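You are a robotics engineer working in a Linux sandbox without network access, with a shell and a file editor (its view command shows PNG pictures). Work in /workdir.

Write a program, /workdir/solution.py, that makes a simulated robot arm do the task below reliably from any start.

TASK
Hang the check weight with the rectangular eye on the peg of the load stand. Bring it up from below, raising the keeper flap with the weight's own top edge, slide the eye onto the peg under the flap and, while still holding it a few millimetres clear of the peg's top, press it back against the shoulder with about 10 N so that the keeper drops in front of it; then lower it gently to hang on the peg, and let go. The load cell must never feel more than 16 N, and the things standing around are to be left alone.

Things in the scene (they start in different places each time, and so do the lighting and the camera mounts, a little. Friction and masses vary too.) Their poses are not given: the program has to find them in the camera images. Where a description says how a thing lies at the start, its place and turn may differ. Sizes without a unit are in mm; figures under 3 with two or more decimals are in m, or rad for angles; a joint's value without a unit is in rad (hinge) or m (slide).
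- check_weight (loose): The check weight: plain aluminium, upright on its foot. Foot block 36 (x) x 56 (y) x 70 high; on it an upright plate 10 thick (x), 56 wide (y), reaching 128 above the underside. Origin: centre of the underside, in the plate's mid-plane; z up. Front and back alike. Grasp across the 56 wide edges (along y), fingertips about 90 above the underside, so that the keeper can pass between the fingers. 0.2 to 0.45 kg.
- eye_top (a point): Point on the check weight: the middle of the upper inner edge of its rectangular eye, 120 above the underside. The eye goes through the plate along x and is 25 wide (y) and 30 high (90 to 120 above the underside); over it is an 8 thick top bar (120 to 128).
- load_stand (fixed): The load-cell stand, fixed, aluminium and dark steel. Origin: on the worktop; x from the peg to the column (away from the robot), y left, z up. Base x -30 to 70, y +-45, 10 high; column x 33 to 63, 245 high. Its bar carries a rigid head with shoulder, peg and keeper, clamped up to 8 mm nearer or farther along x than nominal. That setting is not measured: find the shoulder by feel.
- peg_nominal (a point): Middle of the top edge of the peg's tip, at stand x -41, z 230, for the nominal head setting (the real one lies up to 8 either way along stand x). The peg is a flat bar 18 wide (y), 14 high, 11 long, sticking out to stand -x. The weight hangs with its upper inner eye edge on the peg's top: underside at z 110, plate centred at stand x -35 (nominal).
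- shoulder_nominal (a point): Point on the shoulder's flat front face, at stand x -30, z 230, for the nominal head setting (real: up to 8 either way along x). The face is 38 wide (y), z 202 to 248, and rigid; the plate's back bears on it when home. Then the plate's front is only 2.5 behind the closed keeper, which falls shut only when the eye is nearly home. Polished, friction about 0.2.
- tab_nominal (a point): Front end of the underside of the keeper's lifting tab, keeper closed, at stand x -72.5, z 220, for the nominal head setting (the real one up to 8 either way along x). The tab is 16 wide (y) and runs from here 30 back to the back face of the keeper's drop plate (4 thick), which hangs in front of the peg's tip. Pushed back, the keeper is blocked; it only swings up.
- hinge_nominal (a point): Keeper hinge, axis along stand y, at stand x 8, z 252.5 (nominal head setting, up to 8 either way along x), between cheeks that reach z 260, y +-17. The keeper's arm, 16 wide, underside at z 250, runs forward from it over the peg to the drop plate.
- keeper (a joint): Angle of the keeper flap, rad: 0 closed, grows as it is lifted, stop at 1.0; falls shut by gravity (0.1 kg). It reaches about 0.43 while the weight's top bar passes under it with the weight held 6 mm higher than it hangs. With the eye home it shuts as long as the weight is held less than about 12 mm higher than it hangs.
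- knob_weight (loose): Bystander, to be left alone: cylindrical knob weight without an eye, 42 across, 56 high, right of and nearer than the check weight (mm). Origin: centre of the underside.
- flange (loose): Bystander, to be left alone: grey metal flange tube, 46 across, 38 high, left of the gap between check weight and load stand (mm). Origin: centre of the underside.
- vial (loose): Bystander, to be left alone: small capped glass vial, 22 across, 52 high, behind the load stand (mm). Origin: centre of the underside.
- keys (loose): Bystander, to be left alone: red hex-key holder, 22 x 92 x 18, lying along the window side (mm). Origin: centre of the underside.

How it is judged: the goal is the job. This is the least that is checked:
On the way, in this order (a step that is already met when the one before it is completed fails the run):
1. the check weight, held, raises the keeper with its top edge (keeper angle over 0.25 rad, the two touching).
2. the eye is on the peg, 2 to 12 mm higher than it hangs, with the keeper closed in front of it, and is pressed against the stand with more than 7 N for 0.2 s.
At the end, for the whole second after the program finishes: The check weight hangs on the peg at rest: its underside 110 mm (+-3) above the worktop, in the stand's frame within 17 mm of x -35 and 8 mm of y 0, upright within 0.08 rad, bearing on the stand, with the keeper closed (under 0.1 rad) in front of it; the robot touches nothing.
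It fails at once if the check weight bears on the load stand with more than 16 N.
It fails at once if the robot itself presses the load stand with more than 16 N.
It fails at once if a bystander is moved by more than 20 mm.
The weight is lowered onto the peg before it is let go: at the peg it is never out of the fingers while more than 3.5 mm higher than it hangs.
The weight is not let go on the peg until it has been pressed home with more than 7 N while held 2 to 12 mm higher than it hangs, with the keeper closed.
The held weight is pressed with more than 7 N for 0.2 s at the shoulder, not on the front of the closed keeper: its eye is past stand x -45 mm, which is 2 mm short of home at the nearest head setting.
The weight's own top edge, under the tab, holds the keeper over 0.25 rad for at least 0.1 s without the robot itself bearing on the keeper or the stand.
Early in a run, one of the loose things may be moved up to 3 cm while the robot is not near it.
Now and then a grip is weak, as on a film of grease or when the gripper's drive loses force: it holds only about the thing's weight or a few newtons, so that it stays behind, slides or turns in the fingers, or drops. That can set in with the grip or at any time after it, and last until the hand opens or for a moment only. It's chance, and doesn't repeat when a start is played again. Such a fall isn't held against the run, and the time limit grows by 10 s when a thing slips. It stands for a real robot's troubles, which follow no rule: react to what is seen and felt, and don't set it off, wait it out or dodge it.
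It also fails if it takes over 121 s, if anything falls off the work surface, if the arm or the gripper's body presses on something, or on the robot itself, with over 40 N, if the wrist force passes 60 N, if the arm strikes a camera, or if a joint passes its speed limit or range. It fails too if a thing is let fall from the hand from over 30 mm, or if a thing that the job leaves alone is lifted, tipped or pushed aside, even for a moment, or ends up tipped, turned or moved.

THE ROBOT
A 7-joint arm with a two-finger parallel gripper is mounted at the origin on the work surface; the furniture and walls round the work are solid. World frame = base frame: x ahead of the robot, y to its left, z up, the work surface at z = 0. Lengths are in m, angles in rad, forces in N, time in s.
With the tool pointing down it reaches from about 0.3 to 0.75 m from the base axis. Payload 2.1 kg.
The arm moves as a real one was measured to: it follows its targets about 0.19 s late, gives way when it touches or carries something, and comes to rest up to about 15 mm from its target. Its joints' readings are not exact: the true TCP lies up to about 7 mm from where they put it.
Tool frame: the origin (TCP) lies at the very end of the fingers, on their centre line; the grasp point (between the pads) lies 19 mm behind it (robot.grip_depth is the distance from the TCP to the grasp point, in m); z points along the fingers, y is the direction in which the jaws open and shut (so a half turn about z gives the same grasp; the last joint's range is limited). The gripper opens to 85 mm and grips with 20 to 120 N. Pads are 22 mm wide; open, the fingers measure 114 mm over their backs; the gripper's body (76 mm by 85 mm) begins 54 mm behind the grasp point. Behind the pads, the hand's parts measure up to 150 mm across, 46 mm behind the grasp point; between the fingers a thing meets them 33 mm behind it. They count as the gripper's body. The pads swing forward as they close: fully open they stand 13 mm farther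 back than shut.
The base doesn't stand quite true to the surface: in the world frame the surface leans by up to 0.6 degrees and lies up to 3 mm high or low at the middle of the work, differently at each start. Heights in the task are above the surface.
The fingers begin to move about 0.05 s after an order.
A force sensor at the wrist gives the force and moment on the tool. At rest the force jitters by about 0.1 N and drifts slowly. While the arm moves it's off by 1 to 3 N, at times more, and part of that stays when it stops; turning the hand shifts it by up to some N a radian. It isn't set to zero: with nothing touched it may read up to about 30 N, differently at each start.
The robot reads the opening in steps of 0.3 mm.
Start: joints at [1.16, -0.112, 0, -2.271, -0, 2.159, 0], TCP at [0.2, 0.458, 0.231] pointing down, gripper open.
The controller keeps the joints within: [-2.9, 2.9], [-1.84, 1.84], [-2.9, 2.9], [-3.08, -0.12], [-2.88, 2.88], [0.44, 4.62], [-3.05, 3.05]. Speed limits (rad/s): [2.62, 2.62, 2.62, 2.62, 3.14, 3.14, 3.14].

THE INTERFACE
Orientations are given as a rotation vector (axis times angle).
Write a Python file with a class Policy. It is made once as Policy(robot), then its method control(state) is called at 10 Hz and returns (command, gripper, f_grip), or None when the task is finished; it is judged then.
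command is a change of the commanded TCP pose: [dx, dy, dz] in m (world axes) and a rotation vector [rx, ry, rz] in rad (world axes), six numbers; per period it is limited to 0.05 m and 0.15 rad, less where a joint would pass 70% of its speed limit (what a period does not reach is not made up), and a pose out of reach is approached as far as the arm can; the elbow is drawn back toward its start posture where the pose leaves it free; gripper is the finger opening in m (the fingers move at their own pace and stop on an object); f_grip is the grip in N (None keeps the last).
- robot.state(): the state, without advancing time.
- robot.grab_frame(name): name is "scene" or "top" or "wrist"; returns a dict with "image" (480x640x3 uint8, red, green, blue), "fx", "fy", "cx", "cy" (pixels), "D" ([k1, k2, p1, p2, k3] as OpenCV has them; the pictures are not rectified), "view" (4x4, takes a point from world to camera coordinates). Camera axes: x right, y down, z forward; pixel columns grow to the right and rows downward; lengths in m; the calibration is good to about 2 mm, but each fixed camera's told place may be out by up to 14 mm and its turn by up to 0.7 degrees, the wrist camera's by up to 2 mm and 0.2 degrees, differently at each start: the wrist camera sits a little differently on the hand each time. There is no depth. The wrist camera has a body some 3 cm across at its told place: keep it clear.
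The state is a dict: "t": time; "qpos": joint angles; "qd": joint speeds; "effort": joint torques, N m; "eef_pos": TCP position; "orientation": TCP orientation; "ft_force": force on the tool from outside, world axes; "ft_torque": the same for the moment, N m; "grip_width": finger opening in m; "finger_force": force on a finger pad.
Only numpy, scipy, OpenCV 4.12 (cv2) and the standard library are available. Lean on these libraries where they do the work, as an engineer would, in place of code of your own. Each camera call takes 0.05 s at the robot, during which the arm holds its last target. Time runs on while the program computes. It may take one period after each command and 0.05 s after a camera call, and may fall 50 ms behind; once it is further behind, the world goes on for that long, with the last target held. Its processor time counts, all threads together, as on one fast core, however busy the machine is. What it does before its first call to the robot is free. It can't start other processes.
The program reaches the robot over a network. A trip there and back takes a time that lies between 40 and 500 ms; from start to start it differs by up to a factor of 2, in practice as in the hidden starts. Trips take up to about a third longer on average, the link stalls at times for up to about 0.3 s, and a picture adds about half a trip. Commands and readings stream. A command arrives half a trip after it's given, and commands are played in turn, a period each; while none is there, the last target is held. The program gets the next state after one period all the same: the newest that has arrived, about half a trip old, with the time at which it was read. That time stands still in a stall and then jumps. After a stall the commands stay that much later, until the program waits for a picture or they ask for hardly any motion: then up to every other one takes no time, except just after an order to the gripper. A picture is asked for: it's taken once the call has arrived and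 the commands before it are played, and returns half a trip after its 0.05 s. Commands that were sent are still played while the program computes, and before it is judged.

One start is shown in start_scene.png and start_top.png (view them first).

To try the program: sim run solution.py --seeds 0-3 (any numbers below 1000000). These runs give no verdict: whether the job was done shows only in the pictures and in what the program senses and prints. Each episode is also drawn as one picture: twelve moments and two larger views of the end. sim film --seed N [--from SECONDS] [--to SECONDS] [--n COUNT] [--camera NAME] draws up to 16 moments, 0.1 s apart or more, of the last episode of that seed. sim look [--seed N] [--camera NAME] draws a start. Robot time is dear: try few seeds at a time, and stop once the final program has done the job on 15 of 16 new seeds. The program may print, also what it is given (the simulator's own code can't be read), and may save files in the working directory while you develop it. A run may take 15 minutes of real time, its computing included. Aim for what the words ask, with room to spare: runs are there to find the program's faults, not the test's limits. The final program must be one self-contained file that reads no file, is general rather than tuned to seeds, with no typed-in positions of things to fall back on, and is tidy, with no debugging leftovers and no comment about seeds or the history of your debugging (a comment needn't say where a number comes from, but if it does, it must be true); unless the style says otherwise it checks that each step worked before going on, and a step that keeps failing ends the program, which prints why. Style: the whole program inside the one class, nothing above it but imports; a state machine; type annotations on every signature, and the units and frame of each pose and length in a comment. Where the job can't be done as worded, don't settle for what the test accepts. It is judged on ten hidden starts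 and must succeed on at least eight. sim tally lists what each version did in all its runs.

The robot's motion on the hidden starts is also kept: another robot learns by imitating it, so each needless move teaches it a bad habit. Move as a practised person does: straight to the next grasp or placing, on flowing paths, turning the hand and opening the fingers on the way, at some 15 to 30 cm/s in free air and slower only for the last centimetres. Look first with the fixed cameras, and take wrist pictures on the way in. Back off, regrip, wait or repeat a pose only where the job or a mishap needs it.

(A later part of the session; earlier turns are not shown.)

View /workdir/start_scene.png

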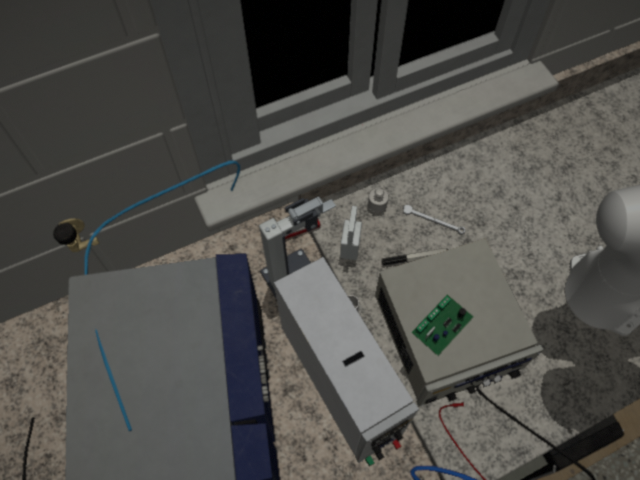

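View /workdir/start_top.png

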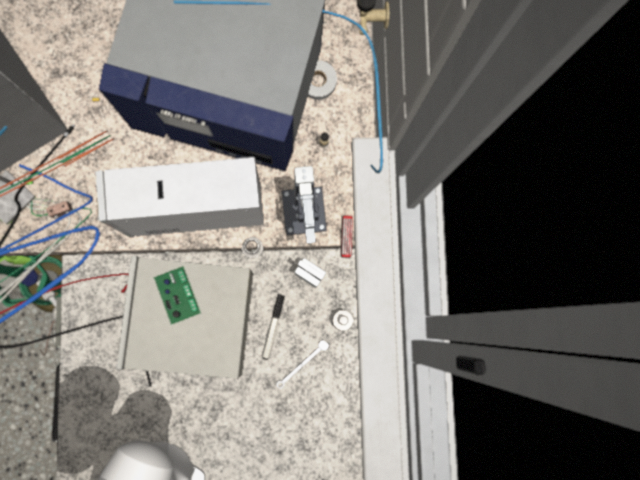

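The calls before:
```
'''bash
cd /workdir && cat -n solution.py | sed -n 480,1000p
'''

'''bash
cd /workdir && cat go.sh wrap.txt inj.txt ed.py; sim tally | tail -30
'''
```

```text
   480	    def _lined_up(self) -> bool:
   481	        """Whether the eye is close before the peg and in line with it."""
   482	        depth, side, rise = self._eye_offset()
   483	        return depth > -0.022 and abs(side) < 0.0013 and abs(rise - self.CLEARANCE) < 0.002
   484	
   485	    # ------------------------------------------------------------------ moving and feeling
   486	
   487	    def _force(self) -> np.ndarray:
   488	        """Contact force on the tool, world axes, N."""
   489	        return np.array(self.forces)[-2:].mean(axis=0) - self.tare
   490	
   491	    def _bumped(self) -> bool:
   492	        """Whether the wrist force has just changed by more than motion or the load explains."""
   493	        forces = np.array(self.forces)
   494	        change = forces[-2:].mean(axis=0) - forces[:4].mean(axis=0)  # world axes, N
   495	        return bool(np.hypot(*change[:2]) > 6.0 or abs(change[2]) > 11.0)
   496	
   497	    def _weak(self) -> bool:
   498	        """Whether the pads press much less than ordered."""
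   499	        return self.state["finger_force"] < 0.7 * self.GRIP
   500	
   501	    def _lost(self) -> bool:
   502	        """Whether the fingers have closed on nothing."""
   503	        return self.state["grip_width"] < self._span() - 0.005
   504	
   505	    def _close(self) -> Generator[np.ndarray, None, None]:
   506	        """Close the fingers on the plate."""
   507	        self.opening, self.grip = self._span() - 0.01, self.GRIP
   508	        yield from self._wait(lambda: self.state["grip_width"] < self._span() + 0.01, 2.0, np.eye(3))
   509	
   510	    def _open(self) -> Generator[np.ndarray, None, bool]:
   511	        """Open the fingers just clear of the weight; tell whether they did."""
   512	        self.opening, self.push = self._span() + 0.013, np.zeros(3)
   513	        free = self._span() + 0.005  # m
   514	        return (yield from self._wait(lambda: self.state["grip_width"] > free, 2.0, np.eye(3)))
   515	
   516	    def _let_stand(self) -> Generator[np.ndarray, None, None]:
   517	        """Let the worktop take the weight, then open the fingers."""
   518	        self.push = np.zeros(3)
   519	        yield from self._wait(lambda: self.tool[2, 3] - self.goal[2, 3] < 0.002, 0.8, np.eye(3))
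   520	        yield from self._open()
   521	
   522	    def _feel_home(self) -> Generator[np.ndarray, None, bool]:
   523	        """Advance along the peg and build up the press; tell whether it was held."""
   524	        along, up = self.head[:3, 0], self.head[:3, 2]  # world
   525	        home = self._holding(self.HANGING[0], 0.0, self.CLEARANCE)
   526	        yield from self._move([(home, 0.016)], lambda: self._lost() or self._force() @ along < -4.0,
   527	                              0.2, [along])
   528	        added: deque = deque(maxlen=8)  # push that is not yet in the readings, N
   529	        touched = np.inf  # the eye's x from its hanging place when the shoulder was felt, m
   530	        steady = 0  # periods at the wanted force
   531	        for _ in range(80):
   532	            force, (depth, _, rise) = -self._force() @ along, self._eye_offset()
   533	            if self._lost() or (depth < -self.SHORT and force > 3.0):
   534	                break
   535	            if force > 2.0:
   536	                touched = min(touched, depth)
   537	            if depth > min(touched + 0.003, 0.006):
   538	                self.grip = self.FIRM_GRIP
   539	                break
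   540	            steady = steady + 1 if -1.2 < force - self.PRESS < 2.0 else 0
   541	            if steady >= 3:
   542	                return True
   543	            wanted = self.PRESS + 1.0 if depth > -self.SHORT else 4.0  # friction takes a part, N
   544	            added.append(np.clip(0.5 * (wanted - force - 0.65 * sum(added)), -0.8, 0.8))
   545	            self.push += along * added[-1]
   546	            level = abs(rise - self.CLEARANCE) < 0.002
   547	            yield self._follow(self.goal, [along, up] if level else [along])
   548	        self.push -= along * (self.push @ along)
   549	        yield self._follow(self.goal, [along])
   550	        return False
   551	
   552	    def _ease_to(self, rise: float, press: float) -> Generator[np.ndarray, None, None]:
   553	        """Slide along the shoulder to a rise over hanging (m) as the press falls to a force (N)."""
   554	        along, up = self.head[:3, 0], self.head[:3, 2]  # world
   555	        easing = along * (self.push @ along - press) / 8
   556	        step = self._between(self.goal, self._holding(self.HANGING[0], 0.0, rise)) / 8
   557	        for _ in range(8):
   558	            self.push -= easing
   559	            yield self._follow(self._moved(self.goal, step), [along, up])
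   560	
   561	    def _move(self, legs: Sequence[tuple[np.ndarray, float]],
   562	              stop: Optional[Callable[[], bool]] = None, ramp: float = 0.4,
   563	              blocked: Sequence[np.ndarray] = (),
   564	              opening: Optional[float] = None) -> Generator[np.ndarray, None, bool]:
   565	        """Flow through (tool pose in world, speed in m/s) legs; False if stopped on the way.
   566	
   567	        Start, corners and end are rounded over the ramp time (s). A finger opening (m) is
   568	        ordered a third of the way along.
   569	        """
   570	        start = self.goal
   571	        knots = np.array([np.zeros(6)] + [self._between(start, pose) for pose, _ in legs])
   572	        steps = np.diff(knots, axis=0)
   573	        spans = np.maximum(np.linalg.norm(steps[:, :3], axis=1) / [speed for _, speed in legs],
   574	                           np.linalg.norm(steps[:, 3:] / self.TURN_RATES, axis=1)) + 1e-3  # s
   575	        times = np.r_[0, np.cumsum(spans)]
   576	        window = round(ramp / self.PERIOD)
   577	        ticks = self.PERIOD * np.arange(np.ceil(times[-1] / self.PERIOD) + window)
   578	        path = make_interp_spline(times, knots, k=1)(np.minimum(ticks, times[-1]))
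   579	        path = uniform_filter1d(path, window, axis=0, mode="nearest", origin=(window - 1) // 2)
   580	        for count, change in enumerate(path[1:]):
   581	            if stop and stop():
   582	                return False
   583	            if opening is not None and count >= len(path) // 3:
   584	                self.opening = opening
   585	            yield self._follow(self._moved(start, change), blocked)
   586	        return True
   587	
   588	    def _wait(self, done: Callable[[], bool], limit: float,
   589	              blocked: Sequence[np.ndarray] = ()) -> Generator[np.ndarray, None, bool]:
   590	        """Hold the goal until a condition is met, at most for the limit (s); tell whether it is."""
   591	        for _ in range(round(limit / self.PERIOD)):
   592	            if done():
   593	                break
   594	            yield self._follow(self.goal, blocked)
   595	        return done()
   596	
   597	    def _settle(self, tolerance: float) -> Generator[np.ndarray, None, bool]:
   598	        """Let the tool come within a tolerance (m) of its goal; tell whether it did."""
   599	        def there() -> bool:
   600	            return bool(np.linalg.norm(self.goal[:3, 3] - self.tool[:3, 3]) < tolerance)
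   601	
   602	        yield from self._wait(lambda: there() or self._bumped(), 2.5)
   603	        return there()
   604	
   605	    def _follow(self, goal: np.ndarray, blocked: Sequence[np.ndarray] = ()) -> np.ndarray:
   606	        """Command that takes the tool to a goal (world) in spite of the arm's give and friction.
   607	
   608	        Along blocked directions (world) the tool may be in contact, so errors there are left.
   609	        """
   610	        step = self._between(self.goal, goal)
   611	        self.goal = goal
   612	        self.trail.append(goal)
   613	        # The readings lag, so the error is taken from the nearest of the goals now due.
   614	        due = np.array([self._between(self.tool, self.trail[k]) for k in (0, 2, 4)])
   615	        errors = np.linspace(due[:-1], due[1:], 40).reshape(-1, 6)
   616	        for direction in blocked:
   617	            errors[:, :3] -= np.outer(errors[:, :3] @ direction, direction)
   618	        error = errors[np.linalg.norm(errors * (1, 1, 1, 0.1, 0.1, 0.1), axis=1).argmin()]
   619	        limit = np.repeat((0.012, 0.03), 3)
   620	        error = np.clip(error, -limit, limit)
   621	        pace = np.linalg.norm((due[2] - due[0])[:3]) / (4 * self.PERIOD)  # m/s
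   622	        gain = np.repeat((0.25, 0.12), 3) / (1 + pace / 0.04)
   623	        self.pending.append(gain * (error - 0.85 * sum(self.pending)))
   624	        self.trim = np.clip(self.trim + self.pending[-1], -3 * limit, 3 * limit)
   625	
   626	        jacobian = self._jacobian()
   627	        inverse = np.linalg.pinv(jacobian)
   628	        elbow = (np.eye(7) - inverse @ jacobian) @ self.state["qd"] * self.PERIOD  # self-motion, rad
   629	        self.drag = np.clip(self.drag + (inverse @ (step + 0.1 * error) + elbow) / 0.002, -1, 1)
   630	        stiffness = self.JOINT_STIFFNESS + jacobian.T @ self.TOOL_STIFFNESS @ jacobian
   631	        torque = self.SAG + self.FRICTION * self.drag + jacobian[:3].T @ self.push
   632	        target = self._moved(goal, self.trim + jacobian @ np.linalg.solve(stiffness, torque))
   633	        command = self._between(self.sent, target)
   634	        command /= max(1.0, np.abs(inverse @ command).max() / (self.JOINT_SPEED * self.PERIOD),
   635	                       np.linalg.norm(command[:3]) / 0.048, np.linalg.norm(command[3:]) / 0.145)
   636	        self.sent = self._moved(self.sent, command)
   637	        return command
   638	
   639	    def _jacobian(self) -> np.ndarray:
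   640	        """Tool motion (world axes; m and rad) per rad of each joint."""
   641	        link, columns = np.eye(4), []
   642	        for (a, d, quarters), angle in zip(self.LINKS, self.state["qpos"]):
   643	            link = (link @ self._pose((a, 0, 0), (quarters * np.pi / 2, 0, 0))
   644	                    @ self._pose((0, 0, d), (0, 0, angle)))
   645	            columns.append(np.r_[np.cross(link[:3, 2], self.tool[:3, 3] - link[:3, 3]), link[:3, 2]])
   646	        return np.array(columns).T
   647	
   648	    # ------------------------------------------------------------------ locating things
   649	
   650	    def _locate_stand(self, pic: SimpleNamespace) -> bool:
   651	        """Update the head's pose and setting from a picture of the whole stand."""
   652	        base, _ = self._search(pic, lambda pose: self._stand_parts(pose)[:1],
   653	                               self._turned(self.head, 0.05, 0.05),
   654	                               self._grid((0.045, 0.045, 0), 0.002))
   655	        head, _ = self._search(pic, lambda pose: self._stand_parts(pose)[1:], [base],
   656	                               self._grid((0.024, 0.012, 0), 0.001))
   657	        ahead, aside, _ = (np.linalg.inv(base) @ head)[:3, 3]  # stand frame, m
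   658	        level = self._pose((*base[:2, 3], 0), (0, 0, self._yaw(base)))
   659	
   660	        def parts(p: np.ndarray) -> list:
   661	            return self._stand_parts(level @ self._pose(p[:3], p[3:6]), p[6])
   662	
   663	        fitted, score = self._fit(pic, parts, (0.01, 0.01, 0.004, 0.012, 0.008, 0.05, 0.006),
   664	                                  start=(0, 0, base[2, 3], -aside / self.TAB[2], 0, 0, ahead))
   665	        if score > self.FOUND:
   666	            self.head, self.setting = parts(fitted)[1][1], fitted[6]
   667	        return score > self.FOUND
   668	
   669	    def _locate_weight(self, pic: SimpleNamespace, places: Sequence[tuple[np.ndarray, float, float]],
   670	                       height: float) -> bool:
   671	        """Update the standing weight's pose, whose height is known to the given spread (m).
   672	
   673	        Each place is a guess (world) with the shift (m) and turn (rad) to search round it. Later
   674	        places are tried only while the match is doubtful, and must do clearly better.
   675	        """
   676	        needed = self.FOUND
   677	        for guess, shift, turn in places:
   678	            yaw = self._yaw(np.linalg.inv(self.head) @ guess)
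   679	            upright = self.head @ self._pose((0, 0, 0), (0, 0, yaw))
   680	            upright[:3, 3] = *guess[:2, 3], self.head[2, 3] / 2
   681	            rough = [self._search(pic, self._weight_parts, [pose], self._grid((shift, shift, 0), 0.003))
   682	                     for pose in self._turned(upright, turn, 0.14)]
   683	            fine = [self._search(pic, self._weight_parts, self._turned(pose, 0.05, 0.05),
   684	                                 self._grid((0.0075, 0.0075, 2 * height), 0.0015))
   685	                    for pose, _ in sorted(rough, key=lambda found: found[1])[-3:]]
   686	            best, _ = max(fine, key=lambda found: found[1])
   687	            weight, score = self._refine_weight(pic, best, (0.005, 0.005, height, 0.004, 0.004, 0.1))
   688	            if score > needed:
   689	                self.weight, needed = weight, score + 0.08
   690	            if score > self.SURE:
   691	                break
   692	        return needed > self.FOUND
   693	
   694	    def _locate_hanging(self, pic: SimpleNamespace) -> bool:
   695	        """Update the weight's pose if it is seen hanging on the peg."""
   696	        head = self._head_parts(self.head)
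   697	        rough, _ = self._search(pic, self._weight_parts, [self.head @ self._pose(self.HANGING)],
   698	                                self._grid((0.006, 0.007, 0.002), 0.001), head)
   699	        weight, score = self._refine_weight(pic, rough, (0.002, 0.002, 0.002, 0.015, 0.015, 0.03),
   700	                                            head)
   701	        if score > self.FOUND:
   702	            self.weight = weight
   703	        return score > self.FOUND
   704	
   705	    def _refine_weight(self, pic: SimpleNamespace, rough: np.ndarray, spread: Sequence[float],
   706	                       others: Sequence = ()) -> tuple[np.ndarray, float]:
   707	        """Fitted pose (world) and score of the weight; spread in the weight frame, m and rad."""
   708	        def parts(p: np.ndarray) -> list:
   709	            return self._weight_parts(
   710	                rough @ self._pose(p[:3]) @ self._turn_about(self.GRIP_POINT, p[3:]))
   711	
   712	        fitted, score = self._fit(pic, parts, spread, others)
   713	        return parts(fitted)[0][1], score
   714	
   715	    def _slipped(self, pic: SimpleNamespace, others: Sequence) -> bool:
   716	        """Whether the weight has moved in the hand; if so, update its pose there."""
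   717	        expected = pic.tool @ self.held
   718	        swung = [expected @ self._turn_about(self.GRIP_POINT, (0, pitch, 0))
   719	                 for pitch in np.linspace(-0.15, 0.15, 11)]
   720	        shifts = (self._grid((0.014, 0, 0.018), 0.001) - (0, 0, 0.012)) @ expected[:3, :3].T
< truncated lines 242-302 >
...(self, stand: np.ndarray, setting: float = 0.0) -> list:
   782	        """(solid, world pose) of stand, head and closed keeper, for a head setting (m)."""
   783	        return [(self.stand_solid, stand), *self._head_parts(stand @ self._pose((setting, 0, 0)))]
   784	
   785	    def _weight_parts(self, weight: np.ndarray) -> list:
   786	        """(solid, world pose) of the weight."""
   787	        return [(self.weight_solid, weight)]
   788	
   789	    # ------------------------------------------------------------------ matching edges
   790	
   791	    def _picture(self, camera: str) -> SimpleNamespace:
   792	        """Take a picture; keep its brightness slopes, its projection and what the hand hides."""
   793	        frame = self.robot.grab_frame(camera)
   794	        self.trail.extend([self.goal] * 5)  # the commands under way have now been played
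   795	        lens = np.array([[frame["fx"], 0, frame["cx"]], [0, frame["fy"], frame["cy"]], [0, 0, 1]])
   796	        grey = frame["image"].astype(np.float32) @ np.float32([0.0, 0.55, 0.45])
   797	        maps = cv2.initUndistortRectifyMap(lens, np.asarray(frame["D"]), None, lens,
   798	                                           grey.shape[::-1], cv2.CV_32FC1)
   799	        grey = cv2.remap(grey, *maps, cv2.INTER_LINEAR, borderMode=cv2.BORDER_REPLICATE)
   800	        grey = cv2.GaussianBlur(grey, (0, 0), 0.6)
   801	        level = cv2.blur(grey, (21, 21)) + 0.6 * float(grey.mean())
   802	        slope = cv2.merge([cv2.Scharr(grey, -1, k, 1 - k) / (32 * level) for k in (1, 0)])
   803	        place = np.linalg.inv(frame["view"])  # camera pose, world
   804	        pic = SimpleNamespace(slope=slope, matrix=lens @ frame["view"][:3], eye=place[:3, 3],
   805	                              focal=frame["fx"], fields={}, tool=None, screens=[])
   806	        if camera == "wrist":
   807	            pic.tool = place @ np.linalg.inv(self.WRIST_CAMERA)  # tool pose when taken, world
   808	            pic.screens = [(self._hand_solid(self.state["grip_width"]), pic.tool),
   809	                           (self.furniture, np.eye(4))]
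   810	        return pic
   811	
   812	    @staticmethod
   813	    def _hand_solid(opening: float) -> SimpleNamespace:
   814	        """Boxes (tool frame, m) that cover the hand at a finger opening (m)."""
   815	        half = opening / 2
   816	        side = np.array([(-0.012, 0.012, half - 0.001, half + 0.016, -0.06, -0.002),
   817	                         (-0.02, 0.02, half - 0.002, 0.08, -0.11, -0.042),
   818	                         (-0.02, 0.02, half - 0.009, 0.08, -0.11, -0.062),
   819	                         (-0.02, 0.02, half - 0.016, 0.08, -0.11, -0.078),
   820	                         (-0.04, 0.04, 0.0, 0.08, -0.14, -0.104)])
   821	        other = side[:, [0, 1, 3, 2, 4, 5]] * [1, 1, -1, -1, 1, 1]
   822	        return SimpleNamespace(boxes=np.vstack([side, other]).reshape(-1, 3, 2))
   823	
   824	    @staticmethod
   825	    def _solid(table: Sequence[Sequence[float]], piece: float, bevel: float) -> SimpleNamespace:
   826	        """Turn a box table (mm) into boxes and edges cut into pieces (own frame, m).
   827	
   828	        Outer edges are drawn in by the bevel (m), as the real ones are not sharp.
   829	        """
   830	        boxes = np.array(table)[:, :6].reshape(-1, 3, 2) / 1000
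   831	        rows = []
   832	        for edge, (index, axis, i, j) in enumerate(np.ndindex(len(boxes), 3, 2, 2)):
   833	            box, shade = boxes[index], table[index][6]
   834	            along, a, b = np.roll(np.eye(3), -axis, axis=0)
   835	            start = along * box[:, 0] + a * box[:, i] + b * box[:, j]
   836	            size = box[:, 1] - box[:, 0]
   837	            faces = np.array([a * (2 * i - 1), b * (2 * j - 1)])
   838	            count = max(1, round(size @ along / piece))
   839	            span = along * size / count
   840	            for k in range(count if shade else 0):
   841	                middle = start + (k + 0.5) * span
   842	                beside = (middle + 2e-4 * np.array([[1, -1], [-1, 1], [1, 1]]) @ faces)[:, None]
   843	                filled = ((beside > boxes[..., 0]) & (beside < boxes[..., 1])).all(axis=2).any(axis=1)
   844	                if not filled.any():  # an outer edge
   845	                    rows.append((middle - bevel * faces.sum(axis=0), span, faces,
   846	                                 -faces[::-1] * size, shade, edge))
   847	                elif filled[2] and filled.sum() == 2:  # an inner corner with another box
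   848	                    pair = np.where(filled[:2, None], -faces, faces)
   849	                    rows.append((middle, span, pair, pair[::-1] * 0.01, shade, -edge))
   850	        names = ("middle", "span", "faces", "extents", "shade", "edge")
   851	        return SimpleNamespace(boxes=boxes, **dict(zip(names, map(np.array, zip(*rows)))))
   852	
   853	    @staticmethod
   854	    def _project(pic: SimpleNamespace, points: np.ndarray) -> np.ndarray:
   855	        """Pixels of points (world, m)."""
   856	        rays = points @ pic.matrix[:, :3].T + pic.matrix[:, 3]
   857	        return rays[..., :2] / rays[..., 2:]
   858	
   859	    def _visible(self, pic: SimpleNamespace, solid: SimpleNamespace, pose: np.ndarray,
   860	                 scene: list) -> SimpleNamespace:
   861	        """Edge pieces of a solid at a pose (world) that the scene's (solid, pose) pairs don't hide.
   862	
   863	        Gives their sample points (solid's frame, m) and unit normals in the picture; where
   864	        'signed' is set, the normal points to the side that should be brighter.
   865	        """
   866	        eye = self._apply(np.linalg.inv(pose), pic.eye)
   867	        facing = np.einsum("nfk,nk->nf", solid.faces, eye - solid.middle) > 0
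   868	        pixel = self._project(pic, self._apply(pose, solid.middle))
   869	        run = self._project(pic, self._apply(pose, solid.middle + solid.span)) - pixel
   870	        length = np.linalg.norm(run, axis=1) + 1e-9  # pixels
   871	        normal = run[:, ::-1] * [1, -1] / length[:, None]
   872	        far = self._project(pic, self._apply(pose, solid.middle[:, None] + solid.extents))
   873	        breadth = np.einsum("nfk,nk->nf", far - pixel[:, None], normal)  # of both faces, pixels
   874	        upward = solid.faces @ pose[2, :3] > 0.7
   875	        tone = np.where(solid.shade[:, None] > 0, upward, -1)
   876	        sign = (facing * tone * np.sign(breadth)).sum(axis=1)
   877	        if pic.tool is not None:  # in the arm's shadow, metal may be darker than its background
   878	            sign *= facing.all(axis=1) | (solid.shade < 0)
   879	        faint = facing.all(axis=1) & ((solid.shade < 0) | (np.abs(breadth).min(axis=1) < 1.5))
   880	        keep = facing.any(axis=1) & ~faint & (length > 1.5)
   881	        keep &= ((pixel > 6) & (pixel < np.array(pic.slope.shape[1::-1]) - 6)).all(axis=1)
   882	        outside = self._apply(pose, solid.middle + 8e-4 * solid.faces.sum(axis=1))
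   883	        for other, where in scene + pic.screens:
   884	            back = np.linalg.inv(where)
   885	            origin = self._apply(back, pic.eye)
   886	            rays = self._apply(back, outside) - origin + 1e-12
   887	            cuts = (other.boxes - origin[:, None]) / rays[:, None, :, None]
   888	            enter, leave = cuts.min(axis=3).max(axis=2), cuts.max(axis=3).min(axis=2)
   889	            keep &= ~((enter < leave) & (enter < 1) & (leave > 0)).any(axis=1)
   890	        points = solid.middle[:, None] + np.linspace(-0.36, 0.36, 5)[:, None] * solid.span[:, None]
   891	        normal *= np.where(sign < 0, -1, 1)[:, None]
   892	        return SimpleNamespace(points=points[keep], normal=normal[keep], signed=sign[keep] != 0,
   893	                               edge=solid.edge[keep], length=length[keep])
   894	
   895	    @staticmethod
   896	    def _sample(field: np.ndarray, columns: np.ndarray, rows: np.ndarray,
   897	                normal: np.ndarray) -> np.ndarray:
   898	        """A vector field's parts along n normals, each at m places (pixels, n x m)."""
   899	        vectors = cv2.remap(field, np.float32(columns), np.float32(rows), cv2.INTER_LINEAR)
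   900	        normal = np.float32(normal)
   901	        return vectors[..., 0] * normal[:, :1] + vectors[..., 1] * normal[:, 1:]
   902	
   903	    @staticmethod
   904	    def _edge_field(pic: SimpleNamespace, blur: int) -> np.ndarray:
   905	        """Slope directions, faint edges counting nearly like strong ones, widened by blur pixels."""
   906	        if blur not in pic.fields:
   907	            field = pic.slope / (cv2.magnitude(*cv2.split(pic.slope))[..., None] + 0.011)
   908	            pic.fields[blur] = cv2.GaussianBlur(field, (0, 0), blur) if blur else field
   909	        return pic.fields[blur]
   910	
   911	    def _match(self, pic: SimpleNamespace, parts: list, shifts: np.ndarray,
   912	               others: Sequence = ()) -> np.ndarray:
   913	        """Score (at most 1) of (solid, pose) parts in the picture, for each shift (world, m)."""
   914	        moved = np.float32(pic.matrix[:, :3] @ shifts.T)
   915	        step = np.linalg.norm(np.ptp(shifts[:2], axis=0))  # between neighbouring shifts, m
   916	        total, weight = np.zeros(len(shifts)), 25.0  # a match on few edges counts for little
   917	        for solid, pose in parts:
   918	            seen = self._visible(pic, solid, pose, [*parts, *others])
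   919	            if not len(seen.edge):
   920	                continue
   921	            points = self._apply(pose, seen.points[:, 1::2].reshape(-1, 3))
   922	            rays = np.float32(pic.matrix[:, :3] @ points.T + pic.matrix[:, 3:])
   923	            field = self._edge_field(pic, int(0.4 * step * pic.focal / rays[2].mean() + 0.25))
   924	            u, v, w = rays[:, :, None] + moved[:, None]
   925	            slope = self._sample(field, u / w, v / w, seen.normal.repeat(2, axis=0))
   926	            edges, first = np.unique(seen.edge, return_index=True)
   927	            member = np.float32(edges[:, None] == seen.edge.repeat(2))
   928	            mean = member @ slope / member.sum(axis=1, keepdims=True)
   929	            share = np.sqrt(member @ seen.length.repeat(2))
   930	            total += share @ np.where(seen.signed[first, None], mean, np.abs(mean))
   931	            weight += share.sum()
   932	        return total / weight
   933	
   934	    def _search(self, pic: SimpleNamespace, parts_at: Callable, poses: Sequence[np.ndarray],
   935	                shifts: np.ndarray, others: Sequence = ()) -> tuple[np.ndarray, float]:
   936	        """Best pose (world) and its score, out of every pose moved by every shift (world, m)."""
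   937	        scores = np.array([self._match(pic, parts_at(pose), shifts, others) for pose in poses])
   938	        i, j = np.unravel_index(scores.argmax(), scores.shape)
   939	        return self._pose(shifts[j]) @ poses[i], float(scores[i, j])
   940	
   941	    def _fit(self, pic: SimpleNamespace, parts_at: Callable, spread: Sequence[float],
   942	             others: Sequence = (), start: Sequence[float] = (0,)) -> tuple[np.ndarray, float]:
   943	        """Fit the parameters of parts_at (zero-mean, of the given spread) to the picture's edges."""
   944	        spread = np.array(spread)
   945	        scaled = np.array(start) / spread
   946	
   947	        def misfit(trial: np.ndarray) -> np.ndarray:
   948	            gaps = [((self._project(pic, self._apply(pose, points)) - pixels) * normal).sum(axis=1)
   949	                    for (_, pose), (points, pixels, normal) in zip(parts_at(trial * spread), found)]
   950	            gaps = np.concatenate(gaps) / (0.2 * reach)
   951	            return np.r_[0.35 * np.sign(gaps) * np.sqrt(np.log1p(gaps ** 2)), trial]
   952	
   953	        for reach in (6.0, 3.5, 2.5):  # pixels
   954	            parts = parts_at(scaled * spread)
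   955	            found = [self._snap(pic, self._visible(pic, solid, pose, [*parts, *others]), pose, reach)
   956	                     for solid, pose in parts]
   957	            scaled = least_squares(misfit, scaled, max_nfev=6, xtol=1e-2).x
   958	        score = self._match(pic, parts_at(scaled * spread), np.zeros((1, 3)), others)[0]
   959	        return scaled * spread, float(score)
   960	
   961	    def _snap(self, pic: SimpleNamespace, seen: SimpleNamespace, pose: np.ndarray,
   962	              reach: float) -> tuple[np.ndarray, np.ndarray, np.ndarray]:
   963	        """Pair edge pieces (solid's frame, m) with the picture's edges within reach (pixels)."""
   964	        if not len(seen.edge):
   965	            return np.zeros((0, 3)), np.zeros((0, 2)), np.zeros((0, 2))
   966	        steps = np.arange(-reach - 1, reach + 1.1, 0.5)
   967	        pixels = self._project(pic, self._apply(pose, seen.points))
   968	        normal = seen.normal.repeat(5, axis=0)
   969	        places = pixels.reshape(-1, 2, 1) + normal[..., None] * steps
   970	        profile = self._sample(pic.slope, places[:, 0], places[:, 1], normal)
   971	        profile = profile.reshape(-1, 5, len(steps)).mean(axis=1)
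   972	        profile = np.where(seen.signed[:, None], profile, np.abs(profile))
   973	        peak = (profile * np.exp(-(steps / reach) ** 2))[:, 2:-2].argmax(axis=1) + 2
   974	        before, top, after = (profile[np.arange(len(peak)), peak + k] for k in (-2, 0, 2))
   975	        good = (top > 0.007) & (top > before) & (top > after)
   976	        offset = steps[peak] + 0.5 * (after - before) / np.maximum(2 * top - before - after, 1e-9)
   977	        pixels = pixels[:, 2] + offset[:, None] * seen.normal
   978	        return seen.points[good, 2], pixels[good], seen.normal[good]
   979	
   980	    # ------------------------------------------------------------------ pose arithmetic
   981	
   982	    @staticmethod
   983	    def _pose(position: Sequence[float], turn: Sequence[float] = (0, 0, 0)) -> np.ndarray:
   984	        """Pose from a position (m) and a rotation vector (rad), both in the parent frame."""
   985	        pose = np.eye(4)
   986	        pose[:3, :3] = cv2.Rodrigues(np.array(turn, float))[0]
   987	        pose[:3, 3] = position
   988	        return pose
   989	
   990	    def _turn_about(self, point: np.ndarray, turn: Sequence[float]) -> np.ndarray:
   991	        """Pose that turns by a rotation vector (rad) about a point (m) of the same frame."""
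   992	        return self._pose(point, turn) @ self._pose(-point)
   993	
   994	    @staticmethod
   995	    def _apply(pose: np.ndarray, points: np.ndarray) -> np.ndarray:
   996	        """Points (m) from a pose's own frame into its parent frame."""
   997	        return points @ pose[:3, :3].T + pose[:3, 3]
   998	
   999	    @staticmethod
  1000	    def _between(start: np.ndarray, end: np.ndarray) -> np.ndarray:
```

```text
cat solution.py wrap.txt > dev.py; sim run dev.py --seeds $1

import pickle, time, os
Base=Policy
class Rob:
    def __init__(s,r,o): s.r=r;s.o=o;s.grip_depth=r.grip_depth
    def state(s): return s.r.state()
    def grab_frame(s,n):
        f=s.r.grab_frame(n);o=s.o
        o.F.append(dict(f,cam=n,phase=o.ph,k=len(o.L),st=o.state,head=o.head.copy(),held=o.held.copy(),weight=o.weight.copy(),fits=[]));return f
class Policy(Base):
    def __init__(s,r):
        s.F=[];s.L=[];s.ph='';np.set_printoptions(precision=1,suppress=True,linewidth=200)
        super().__init__(Rob(r,s))
        for n in 'survey overlook reach straddle grasp raise_keeper align press lower release set_down find_again make_room take_at_peg withdraw'.split():
            if hasattr(s,'_'+n): setattr(s,'_'+n,s.wrap(n,getattr(s,'_'+n)))
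        s.out=[]
    def wrap(s,n,f):
        def g():
            s.ph=n;s.sc=[];r=yield from f()
            x=f" eye{s._eye_offset()*1e3} F{s._force()@s.head[:3,:3]}" if n in('align','press','lower') else ''
            s.out.append(f"{n}@{s.state['t']:.1f}{s.sc or ''}{x}");return r
        return g
    def _fit(s,pic,parts_at,spread,others=(),start=(0,)):
        x,sc=super()._fit(pic,parts_at,spread,others,start);s.sc.append(round(sc,2))
        nm=lambda ps:[([k for k,v in vars(s).items() if v is a][0],T) for a,T in ps]
        s.F[-1]['fits'].append((nm(parts_at(x)),nm(others),sc));return x,sc
    def _slipped(s,*a):
        r=super()._slipped(*a);s.sc+=['SLIP']*r;return r
    def control(s,st):
        c=super().control(st)
        s.L.append(dict(st=st,ph=s.ph,goal=s.goal,sent=s.sent,tool=s.tool,trim=s.trim.copy(),drag=s.drag.copy(),push=s.push.copy(),eye=s._eye_offset(),F=(st['ft_force']-s.tare)@s.head[:3,:3]))
        if c is None:
            name='%04d'%(int(abs(s.F[0]['view'][0,3])*1e7)%10000)
            print(name,'head',s.head[:3,3]*1e3,round(s._yaw(s.head),2),'set %.1f'%(s.setting*1e3),'W',s.F[min(2,len(s.F)-1)]['weight'][:3,3]*1e3,round(s._yaw(s.F[min(2,len(s.F)-1)]['weight']),2),"plan %.2f %.2f"%s.plan,"lean",s.head[:2,2]*1e3);print(' | '.join(s.out))
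            pickle.dump((s.L,s.F),open(f'data/r{name}.pkl','wb'))
        return c

Base2=Policy
class Policy(Base2):
    done=False;cnt=0
    def mode(s): return {'4795':'tilt','4420':'drop','8180':'eye','0015':'side','2311':'peg','9169':'drop2'}.get('%04d'%(int(abs(s.F[0]['view'][0,3])*1e7)%10000))
    def _choose_grasp(s):
        r=super()._choose_grasp()
        if s.mode()=='tilt': s.plan=(s.plan[0],.64)
        return r
    def _carry_poses(s):
        w=super()._carry_poses()
        if s.mode()=='eye' and not s.done:
            s.done=True;w[3]=s._holding(-.1,0,.007);w[4]=s._holding(-.08,0,.007)
        return w
    def _locate_raised_keeper(s,p):
        r=super()._locate_raised_keeper(p)
        if s.mode()=='side' and not s.done: s.done=True;s.head[1,3]-=.006
        return r
    def control(s,st):
        c=super().control(st)
        if c is None: return c
        m=s.mode();x=s._eye_offset()
        if not s.done and ((m=='drop' and s.ph=='raise_keeper' and x[2]>-.06) or (m=='drop2' and s.ph=='raise_keeper' and x[0]>-.045) or (m=='peg' and s.ph=='press' and x[0]>-.005)):
            s.done=True;s.cnt=7
        if s.cnt:
            s.cnt-=1
            if m=='peg' and s.cnt==0: s.fake=2
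            return c[0],.064,c[2]
        return c
    fake=0
    def _lost(s):
        if s.fake: s.fake-=1;return True
        return super()._lost()
import re
class Ed:
    def __init__(s): s.t=open('solution.py').read()
    def rep(s,a,b):
        assert s.t.count(a)==1,(s.t.count(a),a); s.t=s.t.replace(a,b)
    def fn(s,name,new):
        m=re.search(r'(    @staticmethod\n)?    def '+name+r'\(.*?(?=\n    def |\n    @static|\n    # -----|\Z)',s.t,re.S); assert m,name
        s.t=s.t[:m.start()]+(new.strip('\n')+'\n' if new else '')+s.t[m.end()+(0 if new else 1):]
    def save(s): open('solution.py','w').write(s.t)
version 1, probe.py: 2 runs, on seeds 0-1; peak wrist force 0 N, highest fall 0 mm, largest shift of a thing to be left alone 0 mm
version 2, probe.py: 8 runs, on seeds 2-9; peak wrist force 0 N, highest fall 0 mm, largest shift of a thing to be left alone 0 mm
version 3, probe2.py: 1 runs, on seeds 4; peak wrist force 1 N, highest fall 0 mm, largest shift of a thing to be left alone 0 mm
version 4, dev.py: 1 runs, on seeds 1; peak wrist force 26 N, highest fall 0 mm, largest shift of a thing to be left alone 0 mm
version 5, dev.py: 2 runs, on seeds 1-2; peak wrist force 11 N, highest fall 0 mm, largest shift of a thing to be left alone 0 mm
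version 6, dev.py: 5 runs, on seeds 1,3-6; peak wrist force 13 N, highest fall 0 mm, largest shift of a thing to be left alone 0 mm
version 7, dev.py: 6 runs, on seeds 3-4,6-9; peak wrist force 28 N, highest fall 0 mm, largest shift of a thing to be left alone 0 mm
version 8, dev.py: 6 runs, on seeds 7,10-14; peak wrist force 13 N, highest fall 0 mm, largest shift of a thing to be left alone 0 mm
version 9, devi.py: 6 runs, on seeds 6,8-9,11-13; peak wrist force 13 N, highest fall 54 mm, largest shift of a thing to be left alone 12 mm
The program as it stands hasn't run.
```

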